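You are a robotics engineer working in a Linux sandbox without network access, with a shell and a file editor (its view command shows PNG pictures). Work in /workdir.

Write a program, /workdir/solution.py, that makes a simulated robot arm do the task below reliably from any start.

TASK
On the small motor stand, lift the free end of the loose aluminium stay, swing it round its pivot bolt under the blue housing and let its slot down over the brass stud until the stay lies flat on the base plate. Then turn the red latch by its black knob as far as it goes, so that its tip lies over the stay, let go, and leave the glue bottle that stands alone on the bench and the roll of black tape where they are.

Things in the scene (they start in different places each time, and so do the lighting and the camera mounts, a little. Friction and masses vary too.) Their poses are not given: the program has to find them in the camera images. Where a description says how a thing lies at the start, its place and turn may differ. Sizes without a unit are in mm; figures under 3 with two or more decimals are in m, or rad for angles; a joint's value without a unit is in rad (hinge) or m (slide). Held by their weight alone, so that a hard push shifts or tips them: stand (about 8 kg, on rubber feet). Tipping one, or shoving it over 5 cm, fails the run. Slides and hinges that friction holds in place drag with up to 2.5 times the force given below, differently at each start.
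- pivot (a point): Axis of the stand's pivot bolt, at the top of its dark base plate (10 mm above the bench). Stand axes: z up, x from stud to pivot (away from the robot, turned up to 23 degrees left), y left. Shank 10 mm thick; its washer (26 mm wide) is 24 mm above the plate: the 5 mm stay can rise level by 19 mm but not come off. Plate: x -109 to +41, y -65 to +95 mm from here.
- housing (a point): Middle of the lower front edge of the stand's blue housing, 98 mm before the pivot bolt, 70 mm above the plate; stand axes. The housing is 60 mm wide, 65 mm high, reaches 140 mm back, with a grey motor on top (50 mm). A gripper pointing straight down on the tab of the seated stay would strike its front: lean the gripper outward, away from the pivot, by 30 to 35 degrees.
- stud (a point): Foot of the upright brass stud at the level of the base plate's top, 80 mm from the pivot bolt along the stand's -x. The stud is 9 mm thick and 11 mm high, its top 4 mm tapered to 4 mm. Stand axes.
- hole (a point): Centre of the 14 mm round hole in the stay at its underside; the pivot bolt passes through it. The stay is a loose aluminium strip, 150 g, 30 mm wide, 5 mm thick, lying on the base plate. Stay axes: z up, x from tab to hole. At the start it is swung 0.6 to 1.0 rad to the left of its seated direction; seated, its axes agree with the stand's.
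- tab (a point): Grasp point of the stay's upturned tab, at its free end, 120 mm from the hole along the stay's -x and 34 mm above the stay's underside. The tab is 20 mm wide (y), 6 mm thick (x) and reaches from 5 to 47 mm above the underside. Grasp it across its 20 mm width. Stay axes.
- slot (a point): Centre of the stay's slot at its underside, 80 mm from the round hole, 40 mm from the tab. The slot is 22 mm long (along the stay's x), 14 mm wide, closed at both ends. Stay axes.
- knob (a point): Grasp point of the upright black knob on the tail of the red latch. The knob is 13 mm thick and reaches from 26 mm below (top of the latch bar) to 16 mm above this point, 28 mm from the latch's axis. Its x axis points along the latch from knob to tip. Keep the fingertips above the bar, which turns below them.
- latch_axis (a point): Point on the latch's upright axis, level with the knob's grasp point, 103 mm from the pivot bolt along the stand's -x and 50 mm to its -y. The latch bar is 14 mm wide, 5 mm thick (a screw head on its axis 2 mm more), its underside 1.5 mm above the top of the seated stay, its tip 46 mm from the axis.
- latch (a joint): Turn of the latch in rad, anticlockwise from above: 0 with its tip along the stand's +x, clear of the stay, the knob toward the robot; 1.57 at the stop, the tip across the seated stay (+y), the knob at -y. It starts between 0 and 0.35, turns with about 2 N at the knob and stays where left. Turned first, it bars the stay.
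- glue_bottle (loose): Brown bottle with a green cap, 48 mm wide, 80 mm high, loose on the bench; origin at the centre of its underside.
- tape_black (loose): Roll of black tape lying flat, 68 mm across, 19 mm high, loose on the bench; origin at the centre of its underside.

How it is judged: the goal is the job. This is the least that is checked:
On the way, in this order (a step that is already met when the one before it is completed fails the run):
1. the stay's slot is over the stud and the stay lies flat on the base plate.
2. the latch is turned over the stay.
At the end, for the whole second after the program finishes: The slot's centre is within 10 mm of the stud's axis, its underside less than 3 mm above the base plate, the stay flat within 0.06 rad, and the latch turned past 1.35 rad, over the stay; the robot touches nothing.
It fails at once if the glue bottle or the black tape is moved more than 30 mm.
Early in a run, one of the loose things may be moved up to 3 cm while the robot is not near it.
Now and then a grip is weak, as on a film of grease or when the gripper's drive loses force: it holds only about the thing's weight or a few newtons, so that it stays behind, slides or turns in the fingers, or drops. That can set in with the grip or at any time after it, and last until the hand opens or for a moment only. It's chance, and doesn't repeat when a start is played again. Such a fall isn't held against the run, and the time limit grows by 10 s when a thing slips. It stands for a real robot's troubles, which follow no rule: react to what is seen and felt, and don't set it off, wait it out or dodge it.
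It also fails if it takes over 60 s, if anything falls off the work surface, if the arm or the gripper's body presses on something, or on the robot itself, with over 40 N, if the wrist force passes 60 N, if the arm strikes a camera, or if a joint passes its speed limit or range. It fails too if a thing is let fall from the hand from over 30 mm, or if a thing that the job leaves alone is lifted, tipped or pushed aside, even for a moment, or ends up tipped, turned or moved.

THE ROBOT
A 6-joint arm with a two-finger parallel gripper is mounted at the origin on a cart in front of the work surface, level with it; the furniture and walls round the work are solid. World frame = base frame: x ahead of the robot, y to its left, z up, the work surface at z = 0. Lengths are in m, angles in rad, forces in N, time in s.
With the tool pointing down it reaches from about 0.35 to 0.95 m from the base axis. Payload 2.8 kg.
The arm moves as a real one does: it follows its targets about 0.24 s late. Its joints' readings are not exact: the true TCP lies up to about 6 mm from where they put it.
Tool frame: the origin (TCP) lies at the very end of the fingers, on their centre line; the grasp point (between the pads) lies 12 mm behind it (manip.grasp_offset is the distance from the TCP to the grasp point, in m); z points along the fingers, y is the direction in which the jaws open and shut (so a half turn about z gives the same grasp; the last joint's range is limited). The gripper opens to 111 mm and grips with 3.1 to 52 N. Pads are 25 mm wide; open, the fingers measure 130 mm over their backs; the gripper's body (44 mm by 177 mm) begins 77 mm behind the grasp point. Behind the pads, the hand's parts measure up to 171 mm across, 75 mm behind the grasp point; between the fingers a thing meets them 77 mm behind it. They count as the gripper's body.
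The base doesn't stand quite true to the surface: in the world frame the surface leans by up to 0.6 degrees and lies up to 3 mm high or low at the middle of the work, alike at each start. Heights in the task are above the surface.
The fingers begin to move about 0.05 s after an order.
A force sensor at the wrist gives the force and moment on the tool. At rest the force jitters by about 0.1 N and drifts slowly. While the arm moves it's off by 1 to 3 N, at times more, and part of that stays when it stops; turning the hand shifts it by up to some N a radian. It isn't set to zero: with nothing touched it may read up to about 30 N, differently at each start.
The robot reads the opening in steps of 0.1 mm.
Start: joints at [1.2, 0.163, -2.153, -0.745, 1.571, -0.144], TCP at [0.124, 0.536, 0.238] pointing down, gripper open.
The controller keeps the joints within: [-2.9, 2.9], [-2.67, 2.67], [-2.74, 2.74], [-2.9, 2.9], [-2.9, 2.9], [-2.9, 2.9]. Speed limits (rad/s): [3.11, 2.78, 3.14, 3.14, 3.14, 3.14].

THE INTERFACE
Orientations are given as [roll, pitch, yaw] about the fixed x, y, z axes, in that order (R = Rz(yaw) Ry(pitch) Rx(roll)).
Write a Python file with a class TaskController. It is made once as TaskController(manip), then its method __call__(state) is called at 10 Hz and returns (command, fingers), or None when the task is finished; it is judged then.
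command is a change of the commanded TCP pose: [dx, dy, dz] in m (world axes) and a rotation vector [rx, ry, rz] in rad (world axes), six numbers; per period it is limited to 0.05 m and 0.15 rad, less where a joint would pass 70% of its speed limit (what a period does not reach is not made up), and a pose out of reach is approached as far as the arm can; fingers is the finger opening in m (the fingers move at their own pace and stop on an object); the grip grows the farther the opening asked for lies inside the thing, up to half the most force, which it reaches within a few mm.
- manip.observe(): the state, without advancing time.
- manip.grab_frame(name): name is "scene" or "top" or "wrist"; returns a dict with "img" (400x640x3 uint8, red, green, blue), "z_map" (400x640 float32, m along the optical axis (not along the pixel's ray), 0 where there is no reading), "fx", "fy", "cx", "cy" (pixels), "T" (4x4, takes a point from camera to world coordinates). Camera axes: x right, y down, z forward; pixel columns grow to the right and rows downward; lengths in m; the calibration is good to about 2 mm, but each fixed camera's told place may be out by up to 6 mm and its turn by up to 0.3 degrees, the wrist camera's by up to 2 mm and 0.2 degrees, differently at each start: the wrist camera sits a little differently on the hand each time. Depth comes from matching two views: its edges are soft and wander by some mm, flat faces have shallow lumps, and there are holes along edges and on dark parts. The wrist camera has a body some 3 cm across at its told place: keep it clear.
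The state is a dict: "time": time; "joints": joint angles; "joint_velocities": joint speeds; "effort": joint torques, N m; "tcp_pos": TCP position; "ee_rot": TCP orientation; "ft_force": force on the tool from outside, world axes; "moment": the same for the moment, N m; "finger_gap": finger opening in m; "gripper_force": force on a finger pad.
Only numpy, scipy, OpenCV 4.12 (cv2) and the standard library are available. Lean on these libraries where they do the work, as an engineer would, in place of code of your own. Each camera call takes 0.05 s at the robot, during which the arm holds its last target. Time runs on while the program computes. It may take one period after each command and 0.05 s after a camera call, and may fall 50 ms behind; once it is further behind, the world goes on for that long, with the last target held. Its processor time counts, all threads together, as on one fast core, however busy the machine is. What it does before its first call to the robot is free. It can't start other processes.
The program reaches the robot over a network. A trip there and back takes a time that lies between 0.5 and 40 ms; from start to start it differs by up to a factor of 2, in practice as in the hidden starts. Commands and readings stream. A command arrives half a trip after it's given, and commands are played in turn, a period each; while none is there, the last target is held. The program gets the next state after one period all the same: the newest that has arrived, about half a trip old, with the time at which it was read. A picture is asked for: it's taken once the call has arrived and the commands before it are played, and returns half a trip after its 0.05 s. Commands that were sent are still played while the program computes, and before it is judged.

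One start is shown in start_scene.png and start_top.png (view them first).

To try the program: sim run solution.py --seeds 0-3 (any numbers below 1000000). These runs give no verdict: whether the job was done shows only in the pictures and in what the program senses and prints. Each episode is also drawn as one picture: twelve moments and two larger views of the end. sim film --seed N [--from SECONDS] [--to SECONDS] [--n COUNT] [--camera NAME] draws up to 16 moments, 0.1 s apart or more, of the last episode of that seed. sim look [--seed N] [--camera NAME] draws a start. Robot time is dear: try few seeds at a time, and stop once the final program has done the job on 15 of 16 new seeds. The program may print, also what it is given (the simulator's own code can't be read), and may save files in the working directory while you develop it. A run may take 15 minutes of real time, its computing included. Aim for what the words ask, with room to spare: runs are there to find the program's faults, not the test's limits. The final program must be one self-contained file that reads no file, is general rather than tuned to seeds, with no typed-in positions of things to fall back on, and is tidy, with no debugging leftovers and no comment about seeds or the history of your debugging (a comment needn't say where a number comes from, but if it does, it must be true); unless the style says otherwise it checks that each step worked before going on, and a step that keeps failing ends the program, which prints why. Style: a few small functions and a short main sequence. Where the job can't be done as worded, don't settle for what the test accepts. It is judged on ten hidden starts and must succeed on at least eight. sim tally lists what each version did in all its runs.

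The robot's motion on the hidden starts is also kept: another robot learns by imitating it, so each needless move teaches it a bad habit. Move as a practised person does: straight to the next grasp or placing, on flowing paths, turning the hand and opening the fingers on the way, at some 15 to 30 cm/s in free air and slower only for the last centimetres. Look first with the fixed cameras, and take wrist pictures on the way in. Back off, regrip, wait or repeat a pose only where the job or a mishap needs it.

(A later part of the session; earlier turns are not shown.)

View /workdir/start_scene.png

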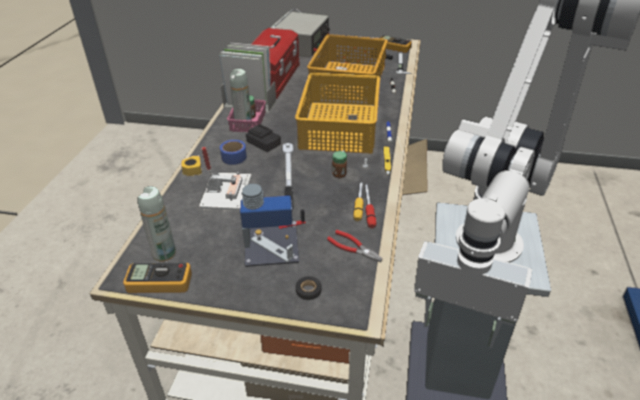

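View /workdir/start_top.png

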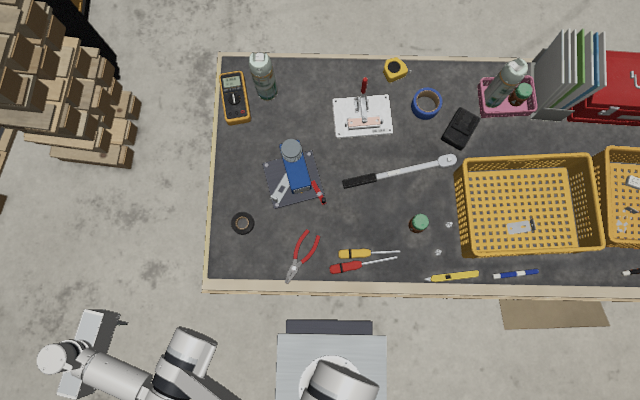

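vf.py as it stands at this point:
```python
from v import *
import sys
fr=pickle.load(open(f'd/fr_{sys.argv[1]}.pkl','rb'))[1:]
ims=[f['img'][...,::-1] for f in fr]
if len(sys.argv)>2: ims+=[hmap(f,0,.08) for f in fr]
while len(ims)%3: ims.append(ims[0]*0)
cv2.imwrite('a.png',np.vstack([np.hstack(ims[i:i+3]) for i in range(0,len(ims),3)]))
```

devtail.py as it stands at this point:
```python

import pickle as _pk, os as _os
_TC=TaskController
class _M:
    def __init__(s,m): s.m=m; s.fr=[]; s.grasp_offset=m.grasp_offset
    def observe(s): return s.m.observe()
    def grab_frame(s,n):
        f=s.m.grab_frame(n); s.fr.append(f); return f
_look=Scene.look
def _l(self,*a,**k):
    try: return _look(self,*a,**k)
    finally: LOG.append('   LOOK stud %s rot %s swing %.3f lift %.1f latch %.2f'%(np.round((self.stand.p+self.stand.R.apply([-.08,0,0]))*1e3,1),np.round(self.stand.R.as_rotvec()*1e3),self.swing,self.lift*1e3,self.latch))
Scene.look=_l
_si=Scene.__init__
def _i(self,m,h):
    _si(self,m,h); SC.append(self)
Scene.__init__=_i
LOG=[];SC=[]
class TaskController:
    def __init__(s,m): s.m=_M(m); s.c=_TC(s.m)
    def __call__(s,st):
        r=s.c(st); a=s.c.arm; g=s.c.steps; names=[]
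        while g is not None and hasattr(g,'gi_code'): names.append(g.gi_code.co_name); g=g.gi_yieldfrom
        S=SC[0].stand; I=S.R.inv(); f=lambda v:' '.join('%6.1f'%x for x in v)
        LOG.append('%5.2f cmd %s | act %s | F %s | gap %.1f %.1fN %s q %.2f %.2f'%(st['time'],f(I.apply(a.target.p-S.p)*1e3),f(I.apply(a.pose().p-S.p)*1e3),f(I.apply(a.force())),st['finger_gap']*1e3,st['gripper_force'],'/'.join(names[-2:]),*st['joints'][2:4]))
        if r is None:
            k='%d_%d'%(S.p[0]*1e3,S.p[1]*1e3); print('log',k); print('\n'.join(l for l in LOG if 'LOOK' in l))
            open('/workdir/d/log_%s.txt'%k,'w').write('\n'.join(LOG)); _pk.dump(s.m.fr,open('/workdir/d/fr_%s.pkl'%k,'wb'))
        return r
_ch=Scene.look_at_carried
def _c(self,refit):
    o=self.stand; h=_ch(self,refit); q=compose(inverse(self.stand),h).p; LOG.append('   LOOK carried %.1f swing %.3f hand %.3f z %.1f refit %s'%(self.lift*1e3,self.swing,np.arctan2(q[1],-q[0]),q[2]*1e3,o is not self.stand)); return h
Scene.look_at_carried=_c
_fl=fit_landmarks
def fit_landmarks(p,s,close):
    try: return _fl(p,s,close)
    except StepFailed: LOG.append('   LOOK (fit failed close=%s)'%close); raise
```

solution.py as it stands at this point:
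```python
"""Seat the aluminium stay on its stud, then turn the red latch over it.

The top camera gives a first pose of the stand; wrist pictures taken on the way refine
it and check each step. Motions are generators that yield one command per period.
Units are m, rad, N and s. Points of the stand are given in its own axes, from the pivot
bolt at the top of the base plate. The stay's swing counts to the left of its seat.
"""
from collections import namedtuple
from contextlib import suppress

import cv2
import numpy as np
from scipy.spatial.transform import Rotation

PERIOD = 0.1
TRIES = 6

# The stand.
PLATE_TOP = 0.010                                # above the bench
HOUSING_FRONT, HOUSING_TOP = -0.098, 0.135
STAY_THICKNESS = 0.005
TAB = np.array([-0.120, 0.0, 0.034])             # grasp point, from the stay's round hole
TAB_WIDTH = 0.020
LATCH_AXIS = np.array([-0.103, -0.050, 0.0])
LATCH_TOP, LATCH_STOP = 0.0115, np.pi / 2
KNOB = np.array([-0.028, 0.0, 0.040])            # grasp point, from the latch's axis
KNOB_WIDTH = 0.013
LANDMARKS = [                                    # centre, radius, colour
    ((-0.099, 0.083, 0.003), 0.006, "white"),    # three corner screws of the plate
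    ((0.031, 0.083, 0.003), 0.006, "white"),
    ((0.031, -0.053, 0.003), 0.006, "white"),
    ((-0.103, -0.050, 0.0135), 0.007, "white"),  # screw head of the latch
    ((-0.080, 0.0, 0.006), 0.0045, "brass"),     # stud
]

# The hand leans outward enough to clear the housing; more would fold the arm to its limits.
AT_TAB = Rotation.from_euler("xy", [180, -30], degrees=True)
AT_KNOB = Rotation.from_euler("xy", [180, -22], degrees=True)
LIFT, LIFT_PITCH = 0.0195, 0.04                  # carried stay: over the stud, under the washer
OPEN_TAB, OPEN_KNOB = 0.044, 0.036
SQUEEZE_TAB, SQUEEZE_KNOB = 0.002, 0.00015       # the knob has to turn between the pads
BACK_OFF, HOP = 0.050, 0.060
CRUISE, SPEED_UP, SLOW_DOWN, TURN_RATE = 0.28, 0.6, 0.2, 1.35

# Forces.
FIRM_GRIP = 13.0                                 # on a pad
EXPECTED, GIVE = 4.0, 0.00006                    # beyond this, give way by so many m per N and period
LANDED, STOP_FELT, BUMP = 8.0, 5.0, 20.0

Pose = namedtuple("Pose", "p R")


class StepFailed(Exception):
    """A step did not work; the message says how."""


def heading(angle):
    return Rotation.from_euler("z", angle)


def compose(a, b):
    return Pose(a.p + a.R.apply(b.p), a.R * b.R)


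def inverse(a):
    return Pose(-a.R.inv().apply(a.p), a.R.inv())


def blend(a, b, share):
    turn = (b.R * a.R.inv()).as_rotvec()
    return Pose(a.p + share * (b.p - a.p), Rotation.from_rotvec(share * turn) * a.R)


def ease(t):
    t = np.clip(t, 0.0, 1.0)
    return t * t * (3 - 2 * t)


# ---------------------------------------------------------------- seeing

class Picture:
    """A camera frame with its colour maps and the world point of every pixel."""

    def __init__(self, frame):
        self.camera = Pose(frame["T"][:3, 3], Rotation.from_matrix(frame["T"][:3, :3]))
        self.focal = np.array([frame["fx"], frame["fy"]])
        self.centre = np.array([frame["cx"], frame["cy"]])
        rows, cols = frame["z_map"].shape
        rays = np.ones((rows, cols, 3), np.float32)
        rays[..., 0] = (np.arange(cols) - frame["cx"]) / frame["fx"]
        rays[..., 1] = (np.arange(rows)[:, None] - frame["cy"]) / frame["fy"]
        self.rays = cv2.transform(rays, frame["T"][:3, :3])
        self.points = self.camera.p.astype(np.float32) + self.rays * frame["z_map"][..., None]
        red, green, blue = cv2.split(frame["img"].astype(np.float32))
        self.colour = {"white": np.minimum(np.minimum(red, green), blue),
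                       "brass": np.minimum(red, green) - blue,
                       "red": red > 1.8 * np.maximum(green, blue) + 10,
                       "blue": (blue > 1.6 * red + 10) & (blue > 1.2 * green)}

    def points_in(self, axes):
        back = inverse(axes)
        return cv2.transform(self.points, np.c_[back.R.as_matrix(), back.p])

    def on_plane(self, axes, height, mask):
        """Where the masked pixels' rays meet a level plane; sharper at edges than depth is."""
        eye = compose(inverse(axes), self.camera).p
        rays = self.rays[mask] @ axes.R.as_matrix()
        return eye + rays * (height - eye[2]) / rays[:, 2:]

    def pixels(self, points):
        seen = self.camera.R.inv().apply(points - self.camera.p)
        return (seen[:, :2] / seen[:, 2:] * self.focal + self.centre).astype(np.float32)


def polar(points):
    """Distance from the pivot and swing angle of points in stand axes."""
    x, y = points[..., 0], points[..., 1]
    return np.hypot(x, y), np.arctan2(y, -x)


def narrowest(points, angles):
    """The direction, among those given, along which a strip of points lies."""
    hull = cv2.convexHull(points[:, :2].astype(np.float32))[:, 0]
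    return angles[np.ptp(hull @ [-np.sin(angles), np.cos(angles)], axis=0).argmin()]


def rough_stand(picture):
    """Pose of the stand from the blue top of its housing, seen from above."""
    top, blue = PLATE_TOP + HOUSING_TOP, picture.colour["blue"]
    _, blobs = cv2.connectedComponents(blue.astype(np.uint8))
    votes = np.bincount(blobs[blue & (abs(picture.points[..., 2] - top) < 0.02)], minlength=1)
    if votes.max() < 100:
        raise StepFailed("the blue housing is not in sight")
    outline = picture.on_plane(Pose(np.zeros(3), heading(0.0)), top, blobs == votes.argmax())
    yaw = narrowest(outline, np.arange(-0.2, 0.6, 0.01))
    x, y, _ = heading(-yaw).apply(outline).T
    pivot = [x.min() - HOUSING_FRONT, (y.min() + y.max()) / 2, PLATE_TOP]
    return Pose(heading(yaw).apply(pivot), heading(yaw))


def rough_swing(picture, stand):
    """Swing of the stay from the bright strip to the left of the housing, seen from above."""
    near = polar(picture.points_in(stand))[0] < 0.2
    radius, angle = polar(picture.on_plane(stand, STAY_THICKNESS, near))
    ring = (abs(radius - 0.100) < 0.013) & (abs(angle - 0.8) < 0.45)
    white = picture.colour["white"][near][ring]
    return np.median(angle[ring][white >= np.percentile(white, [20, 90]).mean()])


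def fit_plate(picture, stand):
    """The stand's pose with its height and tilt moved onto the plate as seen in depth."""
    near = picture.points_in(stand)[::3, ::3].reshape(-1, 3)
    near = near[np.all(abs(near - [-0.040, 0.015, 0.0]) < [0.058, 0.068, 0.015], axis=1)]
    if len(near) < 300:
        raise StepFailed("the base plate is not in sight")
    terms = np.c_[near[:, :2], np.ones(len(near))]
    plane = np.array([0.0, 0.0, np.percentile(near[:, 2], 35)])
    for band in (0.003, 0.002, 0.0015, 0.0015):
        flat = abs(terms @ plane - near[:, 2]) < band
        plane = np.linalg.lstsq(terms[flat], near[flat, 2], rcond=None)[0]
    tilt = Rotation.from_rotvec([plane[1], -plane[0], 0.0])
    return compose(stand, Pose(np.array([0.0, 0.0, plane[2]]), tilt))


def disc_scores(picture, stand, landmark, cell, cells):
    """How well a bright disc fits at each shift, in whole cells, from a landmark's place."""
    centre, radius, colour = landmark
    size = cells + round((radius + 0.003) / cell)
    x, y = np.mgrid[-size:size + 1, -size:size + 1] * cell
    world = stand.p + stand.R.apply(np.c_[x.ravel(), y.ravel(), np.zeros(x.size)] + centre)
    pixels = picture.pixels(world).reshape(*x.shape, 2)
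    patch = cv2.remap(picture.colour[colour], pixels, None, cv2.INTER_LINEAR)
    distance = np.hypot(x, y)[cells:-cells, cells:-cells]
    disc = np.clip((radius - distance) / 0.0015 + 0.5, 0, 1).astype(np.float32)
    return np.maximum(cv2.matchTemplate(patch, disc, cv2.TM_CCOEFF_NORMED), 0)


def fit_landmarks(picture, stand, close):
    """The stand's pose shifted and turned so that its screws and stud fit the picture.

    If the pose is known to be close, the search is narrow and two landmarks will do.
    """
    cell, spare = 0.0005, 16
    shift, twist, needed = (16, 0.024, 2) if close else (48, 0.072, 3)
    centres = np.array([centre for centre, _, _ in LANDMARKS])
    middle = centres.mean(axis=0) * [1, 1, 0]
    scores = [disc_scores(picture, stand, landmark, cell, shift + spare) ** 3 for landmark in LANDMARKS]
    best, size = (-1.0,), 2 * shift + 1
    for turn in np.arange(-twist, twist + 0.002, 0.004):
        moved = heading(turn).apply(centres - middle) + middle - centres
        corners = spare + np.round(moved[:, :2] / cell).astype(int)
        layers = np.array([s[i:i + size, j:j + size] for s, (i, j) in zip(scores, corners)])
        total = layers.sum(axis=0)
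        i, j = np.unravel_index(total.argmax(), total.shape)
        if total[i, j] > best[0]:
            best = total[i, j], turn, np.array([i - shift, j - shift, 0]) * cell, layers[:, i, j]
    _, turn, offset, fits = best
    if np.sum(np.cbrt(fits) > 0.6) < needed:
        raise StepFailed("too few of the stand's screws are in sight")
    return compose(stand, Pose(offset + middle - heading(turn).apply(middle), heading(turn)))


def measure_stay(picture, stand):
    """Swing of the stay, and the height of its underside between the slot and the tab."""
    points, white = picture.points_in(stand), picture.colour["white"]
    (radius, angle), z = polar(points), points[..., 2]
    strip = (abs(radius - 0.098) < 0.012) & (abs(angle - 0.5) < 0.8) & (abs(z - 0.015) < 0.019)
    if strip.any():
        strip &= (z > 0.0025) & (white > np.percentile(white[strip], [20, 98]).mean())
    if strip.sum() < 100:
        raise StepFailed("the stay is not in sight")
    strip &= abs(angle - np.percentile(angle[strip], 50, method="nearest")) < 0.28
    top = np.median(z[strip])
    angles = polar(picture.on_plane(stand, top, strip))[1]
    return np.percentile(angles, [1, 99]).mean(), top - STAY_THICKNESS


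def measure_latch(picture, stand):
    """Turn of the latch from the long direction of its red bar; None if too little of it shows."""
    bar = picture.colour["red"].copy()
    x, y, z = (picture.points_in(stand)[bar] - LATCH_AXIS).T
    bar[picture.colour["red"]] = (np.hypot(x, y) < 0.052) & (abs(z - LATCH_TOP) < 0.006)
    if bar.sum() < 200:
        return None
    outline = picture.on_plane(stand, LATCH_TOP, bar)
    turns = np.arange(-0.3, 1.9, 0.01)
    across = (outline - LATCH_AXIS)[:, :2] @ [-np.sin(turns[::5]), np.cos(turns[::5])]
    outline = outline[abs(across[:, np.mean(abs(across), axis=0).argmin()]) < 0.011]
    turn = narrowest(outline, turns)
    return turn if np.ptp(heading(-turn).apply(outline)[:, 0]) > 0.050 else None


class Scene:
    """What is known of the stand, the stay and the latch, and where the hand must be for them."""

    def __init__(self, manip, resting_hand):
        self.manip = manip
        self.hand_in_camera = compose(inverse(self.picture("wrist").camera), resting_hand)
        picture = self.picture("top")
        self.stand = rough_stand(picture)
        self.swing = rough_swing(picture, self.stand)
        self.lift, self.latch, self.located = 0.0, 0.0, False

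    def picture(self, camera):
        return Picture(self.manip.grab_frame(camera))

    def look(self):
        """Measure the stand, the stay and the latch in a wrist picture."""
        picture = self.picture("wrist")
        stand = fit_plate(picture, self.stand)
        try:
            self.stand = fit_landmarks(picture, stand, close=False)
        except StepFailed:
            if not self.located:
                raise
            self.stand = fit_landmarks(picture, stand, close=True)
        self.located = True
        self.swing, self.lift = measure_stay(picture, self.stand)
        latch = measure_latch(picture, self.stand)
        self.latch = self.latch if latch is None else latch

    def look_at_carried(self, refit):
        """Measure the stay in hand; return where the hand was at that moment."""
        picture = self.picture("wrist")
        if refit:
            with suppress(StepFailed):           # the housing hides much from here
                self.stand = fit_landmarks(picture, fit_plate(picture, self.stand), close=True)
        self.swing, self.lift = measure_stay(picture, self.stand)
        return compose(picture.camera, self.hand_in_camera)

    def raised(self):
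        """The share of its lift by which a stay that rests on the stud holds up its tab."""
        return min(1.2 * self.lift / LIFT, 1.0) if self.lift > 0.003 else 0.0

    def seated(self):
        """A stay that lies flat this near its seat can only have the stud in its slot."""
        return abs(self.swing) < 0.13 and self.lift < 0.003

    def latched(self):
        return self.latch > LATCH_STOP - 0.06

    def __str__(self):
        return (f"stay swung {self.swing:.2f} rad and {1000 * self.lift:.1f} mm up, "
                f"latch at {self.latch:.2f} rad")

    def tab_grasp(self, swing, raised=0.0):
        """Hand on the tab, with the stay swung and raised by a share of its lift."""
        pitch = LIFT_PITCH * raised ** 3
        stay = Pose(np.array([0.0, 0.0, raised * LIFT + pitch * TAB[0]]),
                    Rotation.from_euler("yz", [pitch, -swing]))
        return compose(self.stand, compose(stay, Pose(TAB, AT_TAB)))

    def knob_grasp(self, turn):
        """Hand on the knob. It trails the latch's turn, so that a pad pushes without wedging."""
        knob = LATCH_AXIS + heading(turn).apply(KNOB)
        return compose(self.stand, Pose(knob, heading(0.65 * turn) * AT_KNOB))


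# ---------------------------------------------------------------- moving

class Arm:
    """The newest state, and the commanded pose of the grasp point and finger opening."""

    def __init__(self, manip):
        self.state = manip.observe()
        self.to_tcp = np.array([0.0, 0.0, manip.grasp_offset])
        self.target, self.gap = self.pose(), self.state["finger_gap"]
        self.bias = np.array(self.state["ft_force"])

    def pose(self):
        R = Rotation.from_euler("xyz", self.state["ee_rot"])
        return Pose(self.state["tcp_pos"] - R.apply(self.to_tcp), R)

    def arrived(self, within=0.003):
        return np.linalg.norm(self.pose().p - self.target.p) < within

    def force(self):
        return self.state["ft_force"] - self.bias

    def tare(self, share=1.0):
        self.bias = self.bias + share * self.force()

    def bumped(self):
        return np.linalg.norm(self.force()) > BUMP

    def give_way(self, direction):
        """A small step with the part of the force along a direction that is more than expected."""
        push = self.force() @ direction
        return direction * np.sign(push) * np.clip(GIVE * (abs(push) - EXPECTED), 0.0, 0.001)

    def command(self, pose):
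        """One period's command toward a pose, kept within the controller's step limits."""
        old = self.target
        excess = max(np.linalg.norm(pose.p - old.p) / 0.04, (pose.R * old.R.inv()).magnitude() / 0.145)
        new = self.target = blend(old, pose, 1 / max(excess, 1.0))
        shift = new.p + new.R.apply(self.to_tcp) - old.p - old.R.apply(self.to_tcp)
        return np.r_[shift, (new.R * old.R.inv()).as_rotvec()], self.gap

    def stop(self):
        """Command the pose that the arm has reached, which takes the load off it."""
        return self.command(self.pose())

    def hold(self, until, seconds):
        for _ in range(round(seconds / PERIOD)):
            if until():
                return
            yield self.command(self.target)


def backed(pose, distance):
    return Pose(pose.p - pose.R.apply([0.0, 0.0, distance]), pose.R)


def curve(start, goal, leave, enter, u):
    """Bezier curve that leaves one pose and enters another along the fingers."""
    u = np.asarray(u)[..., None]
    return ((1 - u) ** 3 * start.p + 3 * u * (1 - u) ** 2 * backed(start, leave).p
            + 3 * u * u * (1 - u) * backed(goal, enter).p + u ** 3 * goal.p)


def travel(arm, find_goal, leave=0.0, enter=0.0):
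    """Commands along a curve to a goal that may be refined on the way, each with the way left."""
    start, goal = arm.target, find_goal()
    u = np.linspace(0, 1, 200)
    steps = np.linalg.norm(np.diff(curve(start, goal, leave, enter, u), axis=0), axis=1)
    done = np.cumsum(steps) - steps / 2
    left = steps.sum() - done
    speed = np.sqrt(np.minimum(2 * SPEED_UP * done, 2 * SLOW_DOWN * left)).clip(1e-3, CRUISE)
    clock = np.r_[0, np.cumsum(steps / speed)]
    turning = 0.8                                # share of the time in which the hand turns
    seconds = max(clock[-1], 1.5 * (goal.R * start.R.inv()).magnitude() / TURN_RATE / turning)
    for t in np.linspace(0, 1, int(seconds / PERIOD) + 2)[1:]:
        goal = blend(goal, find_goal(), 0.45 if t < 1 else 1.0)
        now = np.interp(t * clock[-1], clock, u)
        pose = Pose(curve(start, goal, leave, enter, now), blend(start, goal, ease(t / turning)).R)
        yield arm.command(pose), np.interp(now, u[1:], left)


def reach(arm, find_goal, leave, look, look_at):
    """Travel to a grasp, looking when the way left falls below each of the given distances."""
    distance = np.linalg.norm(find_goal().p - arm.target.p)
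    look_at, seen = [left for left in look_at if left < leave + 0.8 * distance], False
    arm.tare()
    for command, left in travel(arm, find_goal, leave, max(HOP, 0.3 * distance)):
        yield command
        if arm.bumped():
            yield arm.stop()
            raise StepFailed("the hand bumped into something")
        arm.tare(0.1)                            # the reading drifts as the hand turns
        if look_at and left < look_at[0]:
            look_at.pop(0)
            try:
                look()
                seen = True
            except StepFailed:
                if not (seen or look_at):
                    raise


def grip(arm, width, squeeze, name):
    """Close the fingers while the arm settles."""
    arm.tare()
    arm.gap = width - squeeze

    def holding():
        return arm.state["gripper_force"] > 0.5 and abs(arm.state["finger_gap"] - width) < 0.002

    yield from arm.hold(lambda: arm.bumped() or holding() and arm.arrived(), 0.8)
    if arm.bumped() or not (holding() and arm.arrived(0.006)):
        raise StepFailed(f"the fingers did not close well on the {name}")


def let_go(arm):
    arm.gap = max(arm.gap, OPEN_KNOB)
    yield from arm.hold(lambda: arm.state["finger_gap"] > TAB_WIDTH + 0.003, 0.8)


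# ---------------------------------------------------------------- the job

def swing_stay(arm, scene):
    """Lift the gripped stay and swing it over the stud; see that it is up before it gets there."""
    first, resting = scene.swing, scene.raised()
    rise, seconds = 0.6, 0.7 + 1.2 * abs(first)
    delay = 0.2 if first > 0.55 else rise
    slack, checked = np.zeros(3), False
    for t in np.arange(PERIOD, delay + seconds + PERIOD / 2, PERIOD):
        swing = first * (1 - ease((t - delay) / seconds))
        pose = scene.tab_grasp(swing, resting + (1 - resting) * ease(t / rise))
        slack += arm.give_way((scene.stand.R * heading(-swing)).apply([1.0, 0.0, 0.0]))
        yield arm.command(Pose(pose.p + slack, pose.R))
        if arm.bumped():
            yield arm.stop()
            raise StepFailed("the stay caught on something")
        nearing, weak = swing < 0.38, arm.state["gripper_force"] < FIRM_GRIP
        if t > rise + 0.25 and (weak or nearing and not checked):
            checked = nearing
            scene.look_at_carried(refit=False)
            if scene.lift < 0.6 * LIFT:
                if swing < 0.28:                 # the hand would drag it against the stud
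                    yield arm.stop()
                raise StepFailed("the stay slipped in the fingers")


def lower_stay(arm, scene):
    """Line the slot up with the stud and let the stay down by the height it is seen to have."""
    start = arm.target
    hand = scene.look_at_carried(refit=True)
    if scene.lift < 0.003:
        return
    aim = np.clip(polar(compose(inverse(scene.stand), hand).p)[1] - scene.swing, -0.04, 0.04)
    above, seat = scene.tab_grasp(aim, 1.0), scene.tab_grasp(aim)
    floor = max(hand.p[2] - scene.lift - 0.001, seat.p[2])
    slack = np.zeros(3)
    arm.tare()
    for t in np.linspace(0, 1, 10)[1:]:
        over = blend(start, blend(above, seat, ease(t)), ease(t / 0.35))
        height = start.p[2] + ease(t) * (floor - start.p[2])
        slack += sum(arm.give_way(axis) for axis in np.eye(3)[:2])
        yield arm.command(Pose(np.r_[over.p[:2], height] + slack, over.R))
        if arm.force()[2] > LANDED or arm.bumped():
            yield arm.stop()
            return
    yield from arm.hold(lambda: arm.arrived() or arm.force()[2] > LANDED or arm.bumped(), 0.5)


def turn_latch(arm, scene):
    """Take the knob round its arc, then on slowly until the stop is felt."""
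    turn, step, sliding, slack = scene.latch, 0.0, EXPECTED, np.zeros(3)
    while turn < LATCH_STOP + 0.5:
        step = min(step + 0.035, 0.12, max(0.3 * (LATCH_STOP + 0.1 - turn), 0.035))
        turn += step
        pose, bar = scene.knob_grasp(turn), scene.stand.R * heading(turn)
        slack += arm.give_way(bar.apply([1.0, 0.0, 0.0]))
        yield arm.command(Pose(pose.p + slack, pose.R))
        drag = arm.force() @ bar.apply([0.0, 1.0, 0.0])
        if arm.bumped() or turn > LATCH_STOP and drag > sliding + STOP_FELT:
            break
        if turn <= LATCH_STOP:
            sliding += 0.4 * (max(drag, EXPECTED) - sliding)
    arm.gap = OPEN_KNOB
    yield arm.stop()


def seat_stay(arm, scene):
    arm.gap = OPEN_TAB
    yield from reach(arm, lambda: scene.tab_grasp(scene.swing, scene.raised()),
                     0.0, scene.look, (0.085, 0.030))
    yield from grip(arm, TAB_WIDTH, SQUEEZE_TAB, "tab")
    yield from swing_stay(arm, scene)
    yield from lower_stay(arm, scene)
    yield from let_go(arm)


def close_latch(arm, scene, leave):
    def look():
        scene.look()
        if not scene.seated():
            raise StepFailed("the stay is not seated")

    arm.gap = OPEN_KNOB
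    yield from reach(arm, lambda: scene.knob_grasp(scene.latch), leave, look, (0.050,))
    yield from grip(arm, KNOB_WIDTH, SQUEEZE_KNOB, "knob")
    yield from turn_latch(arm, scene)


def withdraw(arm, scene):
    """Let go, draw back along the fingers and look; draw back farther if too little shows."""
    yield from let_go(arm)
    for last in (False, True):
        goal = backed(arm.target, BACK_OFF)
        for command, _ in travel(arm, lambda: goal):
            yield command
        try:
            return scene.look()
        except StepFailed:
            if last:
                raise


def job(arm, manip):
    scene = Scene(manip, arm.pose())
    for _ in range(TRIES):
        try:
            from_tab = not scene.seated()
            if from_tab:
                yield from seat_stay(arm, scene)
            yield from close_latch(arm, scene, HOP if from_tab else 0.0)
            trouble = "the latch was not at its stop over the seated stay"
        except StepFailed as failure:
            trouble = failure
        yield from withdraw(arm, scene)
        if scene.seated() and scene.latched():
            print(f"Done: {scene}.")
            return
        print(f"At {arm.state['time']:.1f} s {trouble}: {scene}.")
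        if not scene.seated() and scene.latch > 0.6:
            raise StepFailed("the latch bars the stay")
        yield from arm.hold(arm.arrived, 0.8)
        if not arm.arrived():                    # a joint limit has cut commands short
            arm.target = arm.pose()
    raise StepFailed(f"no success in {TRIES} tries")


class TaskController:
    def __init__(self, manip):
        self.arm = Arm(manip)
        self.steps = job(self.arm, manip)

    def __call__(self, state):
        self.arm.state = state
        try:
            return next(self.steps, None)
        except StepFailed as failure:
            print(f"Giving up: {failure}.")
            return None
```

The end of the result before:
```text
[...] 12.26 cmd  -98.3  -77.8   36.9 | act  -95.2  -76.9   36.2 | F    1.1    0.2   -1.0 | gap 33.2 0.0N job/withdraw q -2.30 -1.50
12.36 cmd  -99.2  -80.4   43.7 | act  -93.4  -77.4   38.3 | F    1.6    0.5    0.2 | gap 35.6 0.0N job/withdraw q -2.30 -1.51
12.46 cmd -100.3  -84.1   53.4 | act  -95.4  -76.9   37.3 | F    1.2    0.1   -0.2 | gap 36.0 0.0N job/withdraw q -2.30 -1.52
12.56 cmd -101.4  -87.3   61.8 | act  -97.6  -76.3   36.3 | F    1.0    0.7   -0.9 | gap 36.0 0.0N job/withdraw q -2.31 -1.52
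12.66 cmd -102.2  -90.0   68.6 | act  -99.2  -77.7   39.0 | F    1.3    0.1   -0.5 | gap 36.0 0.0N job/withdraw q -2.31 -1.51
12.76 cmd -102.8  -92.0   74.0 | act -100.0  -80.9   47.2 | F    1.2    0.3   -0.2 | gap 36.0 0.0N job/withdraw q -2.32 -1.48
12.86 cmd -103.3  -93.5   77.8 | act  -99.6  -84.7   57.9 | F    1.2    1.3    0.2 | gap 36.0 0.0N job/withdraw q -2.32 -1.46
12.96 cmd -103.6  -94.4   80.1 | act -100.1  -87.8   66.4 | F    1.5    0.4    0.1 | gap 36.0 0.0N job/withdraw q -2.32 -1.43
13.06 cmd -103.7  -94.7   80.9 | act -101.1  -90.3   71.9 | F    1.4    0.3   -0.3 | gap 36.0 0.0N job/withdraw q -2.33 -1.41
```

```bash
cd /workdir; python3 vf.py 566_209; grep -E "swing_stay|lower_stay" d/log_566_209.txt
```

View /workdir/a.png

```text
 3.77 cmd  -70.3   97.2   35.4 | act  -70.1   97.6   35.4 | F   -0.2    0.5    1.0 | gap 19.6 26.0N seat_stay/swing_stay q -2.29 -1.78
 3.87 cmd  -70.3   97.2   39.1 | act  -69.9   97.6   35.4 | F   -0.6    0.8    1.5 | gap 19.6 24.7N seat_stay/swing_stay q -2.29 -1.78
 3.97 cmd  -71.0   96.5   43.7 | act  -69.8   97.5   35.4 | F   -0.3    1.0    1.7 | gap 19.8 21.9N seat_stay/swing_stay q -2.29 -1.78
 4.07 cmd  -73.0   94.5   48.4 | act  -69.8   97.5   35.4 | F   -0.6    0.3    2.8 | gap 19.8 21.9N seat_stay/swing_stay q -2.29 -1.78
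 4.17 cmd  -76.0   91.4   52.0 | act  -69.0   98.0   37.0 | F    0.5    0.3   -0.7 | gap 19.8 21.9N seat_stay/swing_stay q -2.29 -1.78
 4.27 cmd  -80.0   87.4   53.5 | act  -68.8   97.8   41.6 | F    1.3    0.0   -0.8 | gap 19.8 21.9N seat_stay/swing_stay q -2.29 -1.78
 4.37 cmd  -84.9   82.7   53.5 | act  -71.9   95.6   45.2 | F    0.4   -0.9   -0.8 | gap 19.8 21.9N seat_stay/swing_stay q -2.31 -1.78
 4.47 cmd  -90.1   77.1   53.5 | act  -73.8   93.0   50.2 | F    1.4   -0.6   -0.3 | gap 19.8 21.9N seat_stay/swing_stay q -2.33 -1.81
 4.57 cmd  -95.3   70.5   53.5 | act  -75.7   89.9   55.7 | F    1.2   -0.3   -0.6 | gap 19.6 21.9N seat_stay/swing_stay q -2.35 -1.86
 4.67 cmd -100.3   63.2   53.5 | act  -78.8   86.0   59.0 | F    1.3   -0.5   -0.5 | gap 19.6 21.9N seat_stay/swing_stay q -2.37 -1.93
 4.77 cmd -104.8   55.3   53.5 | act  -83.6   81.0   58.8 | F   -0.4    0.7   -0.6 | gap 19.6 21.9N seat_stay/swing_stay q -2.39 -2.01
 4.87 cmd -108.8   47.1   53.5 | act  -88.8   74.9   57.9 | F    0.5    1.1   -0.9 | gap 19.6 21.9N seat_stay/swing_stay q -2.42 -2.10
 4.97 cmd -112.0   38.7   53.5 | act  -93.9   68.1   57.3 | F   -0.0    0.5   -0.9 | gap 19.6 21.9N seat_stay/swing_stay q -2.44 -2.19
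 5.07 cmd -114.5   30.5   53.5 | act  -98.6   60.5   56.8 | F    1.4   -0.6   -0.1 | gap 19.6 21.9N seat_stay/swing_stay q -2.46 -2.29
 5.25 cmd -116.3   22.8   53.5 | act -106.0   46.2   55.2 | F    0.4   -0.9   -0.3 | gap 19.6 21.9N seat_stay/swing_stay q -2.49 -2.43
 5.35 cmd -117.5   15.8   53.5 | act -108.2   40.9   55.6 | F    1.0    0.3   -0.5 | gap 19.6 21.9N seat_stay/swing_stay q -2.50 -2.49
 5.45 cmd -118.1    9.8   53.5 | act -110.0   34.8   56.7 | F    1.1   -0.0    0.1 | gap 19.6 21.9N seat_stay/swing_stay q -2.51 -2.54
 5.55 cmd -118.4    5.0   53.5 | act -111.9   27.7   56.6 | F    1.2   -0.1   -0.9 | gap 19.6 21.9N seat_stay/swing_stay q -2.52 -2.59
 5.65 cmd -118.5    1.7   53.5 | act -113.5   20.6   56.1 | F    1.1    0.4    0.1 | gap 19.6 21.9N seat_stay/swing_stay q -2.53 -2.63
 5.75 cmd -118.5    0.1   53.5 | act -114.5   14.1   55.9 | F    1.1    0.3    0.0 | gap 19.6 21.9N seat_stay/swing_stay q -2.54 -2.66
 5.85 cmd -118.1    1.1   52.3 | act -114.4   10.1   55.3 | F    0.0    0.0    0.0 | gap 19.6 21.9N seat_stay/lower_stay q -2.54 -2.68
 6.03 cmd -118.5    0.5   51.2 | act -114.8    3.7   55.7 | F    0.3    0.4    0.0 | gap 19.6 21.9N seat_stay/lower_stay q -2.55 -2.70
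 6.13 cmd -118.9    0.0   49.4 | act -115.4    2.5   55.7 | F    0.5    0.4    0.2 | gap 19.6 21.9N seat_stay/lower_stay q -2.55 -2.71
 6.23 cmd -119.1    0.0   47.4 | act -116.3    1.9   54.7 | F    0.2    0.3    0.6 | gap 19.6 21.9N seat_stay/lower_stay q -2.55 -2.72
 6.33 cmd -119.3    0.0   45.2 | act -117.7    1.4   53.1 | F    0.6    0.4    0.1 | gap 19.6 21.9N seat_stay/lower_stay q -2.55 -2.73
 6.43 cmd -119.5    0.0   43.2 | act -119.6    1.0   50.7 | F    0.9    0.0    0.1 | gap 19.6 21.9N seat_stay/lower_stay q -2.55 -2.75
 6.53 cmd -119.7    0.0   41.4 | act -120.9    0.7   48.2 | F   -0.1    0.6    0.7 | gap 19.6 21.9N seat_stay/lower_stay q -2.55 -2.76
 6.63 cmd -119.8    0.0   40.2 | act -120.5    0.6   46.2 | F    0.8    0.9    0.7 | gap 19.6 21.9N seat_stay/lower_stay q -2.54 -2.78
 6.73 cmd -119.9    0.0   39.8 | act -120.1    0.5   44.3 | F    0.4    0.5    0.6 | gap 19.6 21.9N seat_stay/lower_stay q -2.53 -2.79
```

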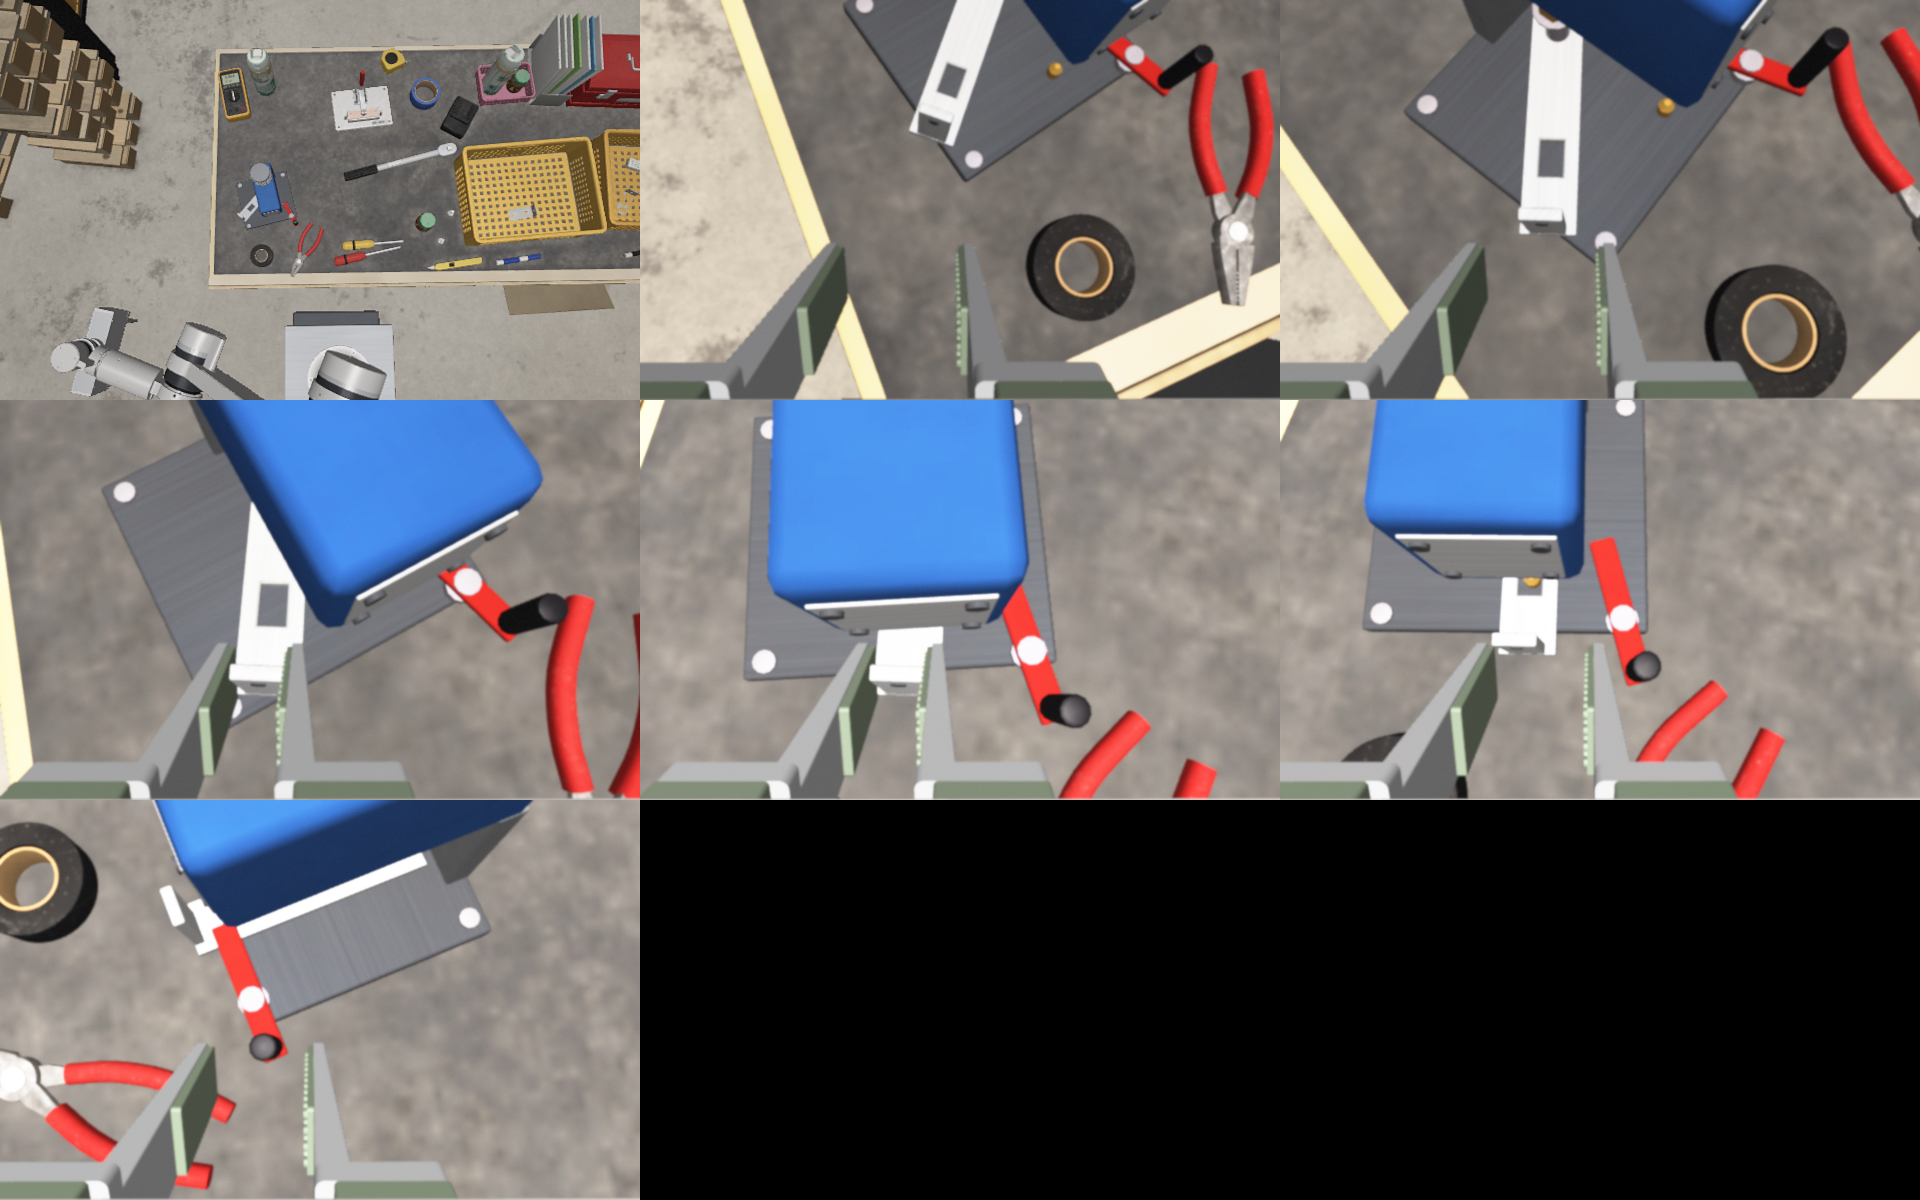

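```bash
cd /workdir; python3 - <<'E'
s=open('solution.py').read()
def rep(a,b):
    global s
    assert a in s,a
    s=s.replace(a,b)
rep("[180, -22]","[180, -24]")
rep("0.0195, 0.04    ","0.020, 0.045    ")
a=s.index('def turn_latch'); b=s.index('def seat_stay')
s=s[:a]+'''def turn_latch(arm, scene):
    """Take the knob round its arc, then on slowly until the stop is felt."""
    turn, step, sliding, slack = scene.latch, 0.0, EXPECTED, np.zeros(3)
    expected_stop = LATCH_STOP + 0.25            # the hand trails its commands
    while turn < expected_stop + 0.35:
        step = min(step + 0.035, 0.12, max(0.3 * (expected_stop - turn), 0.035))
        turn += step
        pose, bar = scene.knob_grasp(turn), scene.stand.R * heading(turn)
        slack += arm.give_way(bar.apply([1.0, 0.0, 0.0]))
        yield arm.command(Pose(pose.p + slack, pose.R))
        drag = arm.force() @ bar.apply([0.0, 1.0, 0.0])
        if arm.bumped() or turn > LATCH_STOP and drag > sliding + STOP_FELT:
            break
        if turn <= LATCH_STOP:
            sliding += 0.4 * (max(drag, EXPECTED) - sliding)
    arm.gap = OPEN_KNOB
    yield arm.stop()


'''+s[b:]
open('solution.py','w').write(s)
E
cat > inj.py <<'E'

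FIRM_GRIP=-1
_T2=TaskController
class TaskController(_T2):
    n=None
    def __call__(s,st):
        r=_T2.__call__(s,st)
        if s.n is None and any('carried' in l for l in LOG): s.n=0
        if s.n is not None:
            s.n+=1
            if r is not None and DELAY<s.n<=DELAY+2: r=(r[0],0.0222)
        return r
E
rm d/log_* d/fr_*
(cat solution.py devtail.py; echo DELAY=0; cat inj.py) > dev.py && sim run dev.py --seeds 5; grep -E -A22 -m1 "LOOK carried" d/log_*; mkdir -p d/old; mv d/log_* d/old
(cat solution.py devtail.py; echo DELAY=3; cat inj.py) > dev.py && sim run dev.py --seeds 6; grep -E -A26 -m1 "LOOK carried" d/log_*
```

```text
seed 5: ran (18.21 s)
  peaks (forces smoothed over 0.04 s; joint_speed as a share of its limit): {'wrist_N': 22.26, 'joint_speed': 0.32}
  printed:
    At 7.2 s the stay caught on something: stay swung 0.25 rad and -0.2 mm up, latch at 0.01 rad.
    Done: stay swung 0.04 rad and 0.4 mm up, latch at 1.57 rad.
    log 622_181
       LOOK stud [540.8 173.1  14.7] rot [  1. -19. 106.] swing 0.980 lift 0.0 latch 0.00
       LOOK stud [541.4 172.7  14.7] rot [  1. -20. 106.] swing 0.989 lift -0.1 latch 0.00
       LOOK carried 20.8 swing 0.582 hand 0.574 z 57.6 refit False
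       LOOK stud [542.4 172.8  15.3] rot [  2. -13. 106.] swing 0.252 lift -0.2 latch 0.01
       LOOK stud [541.8 172.9  15.4] rot [  2. -14. 102.] swing 0.246 lift -0.1 latch 0.01
       LOOK carried 17.5 swing 0.247 hand 0.243 z 55.6 refit False
       LOOK carried 15.9 swing 0.041 hand 0.040 z 54.7 refit True
       LOOK stud [542.4 172.4  15.6] rot [  1. -11. 102.] swing 0.001 lift -0.2 latch 0.01
       LOOK (fit failed close=False)
       LOOK stud [543.3 173.2  15. ] rot [-1. -3. 98.] swing 0.038 lift 0.4 latch 1.57
seed 5 drawn, picture: /workdir/pics/film_17_5.png
1 run
   LOOK carried 20.8 swing 0.582 hand 0.574 z 57.6 refit False
 5.32 cmd -113.1   34.7   54.0 | act  -95.7   65.6   57.7 | F   -2.9    0.0   -0.6 | gap 19.8 26.0N seat_stay/swing_stay q -2.32 -2.03
 5.50 cmd -115.3   26.7   54.0 | act -103.6   51.3   56.5 | F   -0.2   -0.2   -0.3 | gap 20.2 0.0N seat_stay/swing_stay q -2.36 -2.18
 5.60 cmd -116.8   19.2   54.0 | act -105.9   45.9   57.2 | F    1.4    0.6   -0.4 | gap 22.0 0.3N seat_stay/swing_stay q -2.37 -2.23
 5.70 cmd -117.7   12.7   54.0 | act -108.0   39.9   58.3 | F    0.7    0.0    0.3 | gap 21.8 0.1N seat_stay/swing_stay q -2.39 -2.29
 5.80 cmd -118.1    7.3   54.0 | act -110.1   32.6   58.3 | F   -0.3    0.2    2.8 | gap 18.8 17.6N seat_stay/swing_stay q -2.40 -2.34
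 5.90 cmd -118.3    3.2   54.0 | act -111.8   25.9   58.5 | F   -1.2    7.8    9.2 | gap 18.5 21.7N seat_stay/swing_stay q -2.41 -2.39
 6.00 cmd -112.6   21.0   59.8 | act -112.6   21.0   59.8 | F   -4.9   13.6   19.3 | gap 18.4 17.7N seat_stay/swing_stay q -2.42 -2.43
 6.10 cmd -112.6   21.0   59.8 | act -113.3   13.9   60.3 | F   -4.3    4.6   14.4 | gap 18.2 6.7N let_go/hold q -2.43 -2.46
 6.20 cmd -112.6   21.0   59.8 | act -113.6   10.2   59.4 | F   -1.5    1.8    7.7 | gap 18.6 3.1N let_go/hold q -2.43 -2.47
 6.30 cmd -113.8   21.2   62.0 | act -114.4   10.9   58.3 | F   -0.5   -0.1   -0.1 | gap 27.5 0.0N job/withdraw q -2.43 -2.46
 6.40 cmd -117.2   21.6   68.6 | act -114.2   14.7   58.9 | F   -0.1    0.7   -0.4 | gap 34.9 0.2N job/withdraw q -2.43 -2.45
 6.50 cmd -122.1   22.2   77.8 | act -113.4   18.0   60.6 | F    1.1    0.3   -0.2 | gap 35.9 0.2N job/withdraw q -2.43 -2.44
 6.60 cmd -126.3   22.7   85.7 | act -112.9   20.0   62.9 | F    0.0    0.1   -0.5 | gap 36.0 0.0N job/withdraw q -2.43 -2.44
 6.70 cmd -129.7   23.1   92.3 | act -113.8   21.4   67.8 | F    0.4    0.3    0.8 | gap 36.0 0.0N job/withdraw q -2.44 -2.44
 6.80 cmd -132.4   23.5   97.3 | act -118.2   22.2   74.6 | F   -0.2   -0.5   -0.1 | gap 36.0 0.0N job/withdraw q -2.46 -2.43
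 6.90 cmd -134.3   23.7  101.0 | act -122.4   22.9   82.6 | F   -0.1    0.1   -0.5 | gap 36.0 0.0N job/withdraw q -2.48 -2.43
 7.00 cmd -135.5   23.8  103.2 | act -126.1   23.4   89.6 | F    0.2    0.2    0.1 | gap 36.0 0.0N job/withdraw q -2.49 -2.43
 7.10 cmd -135.9   23.9  103.9 | act -129.3   23.8   95.1 | F   -0.2   -0.2    0.3 | gap 36.0 0.0N job/withdraw q -2.51 -2.42
   LOOK stud [542.4 172.8  15.3] rot [  2. -13. 106.] swing 0.252 lift -0.2 latch 0.01
 7.20 cmd -137.5   24.0  102.9 | act -133.5   24.1   98.1 | F   -0.6    0.3    0.5 | gap 36.0 0.0N job/hold q -2.52 -2.42
 7.38 cmd -138.1   25.5  100.5 | act -136.2   24.4  102.1 | F    0.0    0.0    0.0 | gap 36.0 0.0N seat_stay/reach q -2.53 -2.42
 7.48 cmd -138.3   28.6   92.6 | act -136.8   24.4  102.8 | F   -0.0    0.4    0.1 | gap 36.5 0.0N seat_stay/reach q -2.53 -2.42
seed 6: ran (19.91 s)
  peaks (forces smoothed over 0.04 s; joint_speed as a share of its limit): {'wrist_N': 21.64, 'joint_speed': 0.3}
  printed:
    At 8.4 s the stay is not seated: stay swung 0.29 rad and -0.3 mm up, latch at 0.24 rad.
    Done: stay swung 0.01 rad and 0.3 mm up, latch at 1.57 rad.
    log 617_191
       LOOK stud [535.2 183.7  15.2] rot [  4. -17. 144.] swing 0.875 lift -0.3 latch 0.23
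       LOOK stud [535.7 184.3  15.3] rot [  3. -17. 144.] swing 0.874 lift -0.3 latch 0.23
       LOOK carried 20.5 swing 0.534 hand 0.532 z 57.4 refit False
       LOOK carried 3.1 swing 0.225 hand 0.106 z 57.7 refit True
       LOOK stud [536.  181.8  16.1] rot [ -0. -10. 144.] swing 0.281 lift -0.3 latch 0.24
       LOOK stud [536.5 181.5  16.2] rot [ -0. -10. 140.] swing 0.285 lift -0.3 latch 0.24
       LOOK stud [537.1 181.4  16.2] rot [  0. -10. 144.] swing 0.288 lift -0.4 latch 0.24
       LOOK stud [535.9 182.3  16. ] rot [  2. -14. 144.] swing 0.288 lift -0.2 latch 0.23
       LOOK carried 18.8 swing 0.303 hand 0.295 z 55.2 refit False
       LOOK carried 18.1 swing 0.064 hand 0.061 z 55.0 refit True
       LOOK stud [536.1 181.8  16.1] rot [ -0.  -8. 144.] swing 0.007 lift -0.2 latch 0.23
       LOOK (fit failed close=False)
       LOOK stud [538.3 180.2  15.5] rot [ -4.  -4. 140.] swing 0.009 lift 0.3 latch 1.57
seed 6 drawn, picture: /workdir/pics/film_18_6.png
1 run
   LOOK carried 20.5 swing 0.534 hand 0.532 z 57.4 refit False
 4.91 cmd -114.0   31.7   54.0 | act  -99.0   60.8   57.5 | F   -4.2    0.6   -0.7 | gap 19.6 26.0N seat_stay/swing_stay q -2.35 -2.10
 5.09 cmd -115.9   24.0   54.0 | act -105.9   47.2   56.2 | F   -2.5    0.2   -1.0 | gap 19.6 26.0N seat_stay/swing_stay q -2.38 -2.23
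 5.19 cmd -117.2   16.9   54.0 | act -108.0   41.9   56.6 | F   -2.8   -0.1   -1.4 | gap 19.6 26.0N seat_stay/swing_stay q -2.39 -2.28
 5.29 cmd -117.9   10.7   54.0 | act -110.1   35.8   57.2 | F   -4.1   -0.2   -1.2 | gap 19.6 26.0N seat_stay/swing_stay q -2.41 -2.33
 5.39 cmd -118.2    5.7   54.0 | act -112.0   28.8   57.2 | F    1.1    1.3    0.0 | gap 20.5 0.0N seat_stay/swing_stay q -2.42 -2.38
 5.49 cmd -118.4    2.1   54.0 | act -113.0   22.0   57.4 | F    1.1    2.2    2.3 | gap 22.0 0.7N seat_stay/swing_stay q -2.43 -2.42
 5.59 cmd -118.4    0.2   54.0 | act -113.9   15.6   57.6 | F    1.0    2.8    2.7 | gap 21.3 0.9N seat_stay/swing_stay q -2.44 -2.45
   LOOK carried 3.1 swing 0.225 hand 0.106 z 57.7 refit True
 5.69 cmd -118.3    0.7   53.3 | act -114.3   13.3   57.5 | F    0.0    0.0    0.0 | gap 18.8 18.2N seat_stay/lower_stay q -2.44 -2.47
 5.87 cmd -118.4   -2.7   53.3 | act -114.7    5.8   57.9 | F    1.1   -5.3   -1.7 | gap 18.1 2.5N seat_stay/lower_stay q -2.45 -2.50
 5.97 cmd -118.6   -4.8   53.4 | act -114.8    4.0   58.0 | F    0.7   -4.3   -2.4 | gap 18.0 2.6N seat_stay/lower_stay q -2.45 -2.50
 6.07 cmd -118.8   -4.8   53.4 | act -115.0    2.3   58.3 | F    0.6   -3.6   -3.5 | gap 18.0 2.5N seat_stay/lower_stay q -2.45 -2.51
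 6.17 cmd -119.0   -4.9   53.5 | act -115.7   -0.1   57.8 | F    2.0   -3.6   -1.0 | gap 18.1 3.3N seat_stay/lower_stay q -2.46 -2.53
 6.27 cmd -119.2   -4.9   53.5 | act -116.3   -2.3   57.0 | F    1.9   -3.2    4.7 | gap 18.1 4.9N seat_stay/lower_stay q -2.46 -2.54
 6.37 cmd -119.3   -4.9   53.6 | act -116.7   -3.4   56.8 | F    3.9   -3.0    3.6 | gap 18.1 4.5N seat_stay/lower_stay q -2.46 -2.56
 6.47 cmd -119.3   -4.9   53.6 | act -117.3   -3.8   56.8 | F    6.0   -3.0    1.6 | gap 18.1 3.7N seat_stay/lower_stay q -2.46 -2.57
 6.57 cmd -119.2   -4.9   53.6 | act -118.0   -4.0   56.5 | F    6.2   -2.6    0.5 | gap 18.1 3.4N seat_stay/lower_stay q -2.46 -2.59
 6.67 cmd -119.2   -4.9   53.6 | act -118.8   -4.1   56.1 | F    6.3   -2.4    0.2 | gap 18.1 3.3N let_go/hold q -2.46 -2.60
 6.77 cmd -119.2   -4.9   53.6 | act -119.4   -4.2   55.7 | F    5.8   -3.8   -0.7 | gap 19.0 2.8N let_go/hold q -2.46 -2.61
 6.87 cmd -121.3   -5.1   57.2 | act -119.9   -4.4   55.0 | F    0.0    0.0    0.0 | gap 28.5 1.4N close_latch/reach q -2.46 -2.61
 6.97 cmd -126.4   -6.3   65.6 | act -120.2   -4.6   54.5 | F   -0.2   -0.2   -1.4 | gap 35.1 0.8N close_latch/reach q -2.46 -2.61
 7.07 cmd -134.7  -11.5   78.1 | act -120.3   -4.6   54.6 | F   -0.3   -0.0   -1.6 | gap 35.9 0.6N close_latch/reach q -2.46 -2.61
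 7.17 cmd -142.7  -23.9   86.9 | act -121.3   -5.3   55.1 | F   -0.1   -0.4   -3.2 | gap 36.0 0.3N close_latch/reach q -2.46 -2.61
 7.27 cmd -145.5  -38.5   84.5 | act -126.2   -6.7   61.5 | F   -0.7   -0.3   -3.2 | gap 36.0 0.0N close_latch/reach q -2.49 -2.61
 7.37 cmd -143.8  -48.3   75.4 | act -131.3  -11.4   73.3 | F   -0.8   -0.6   -1.6 | gap 36.0 0.0N close_latch/reach q -2.52 -2.61
   LOOK stud [536.  181.8  16.1] rot [ -0. -10. 144.] swing 0.281 lift -0.3 latch 0.24
```

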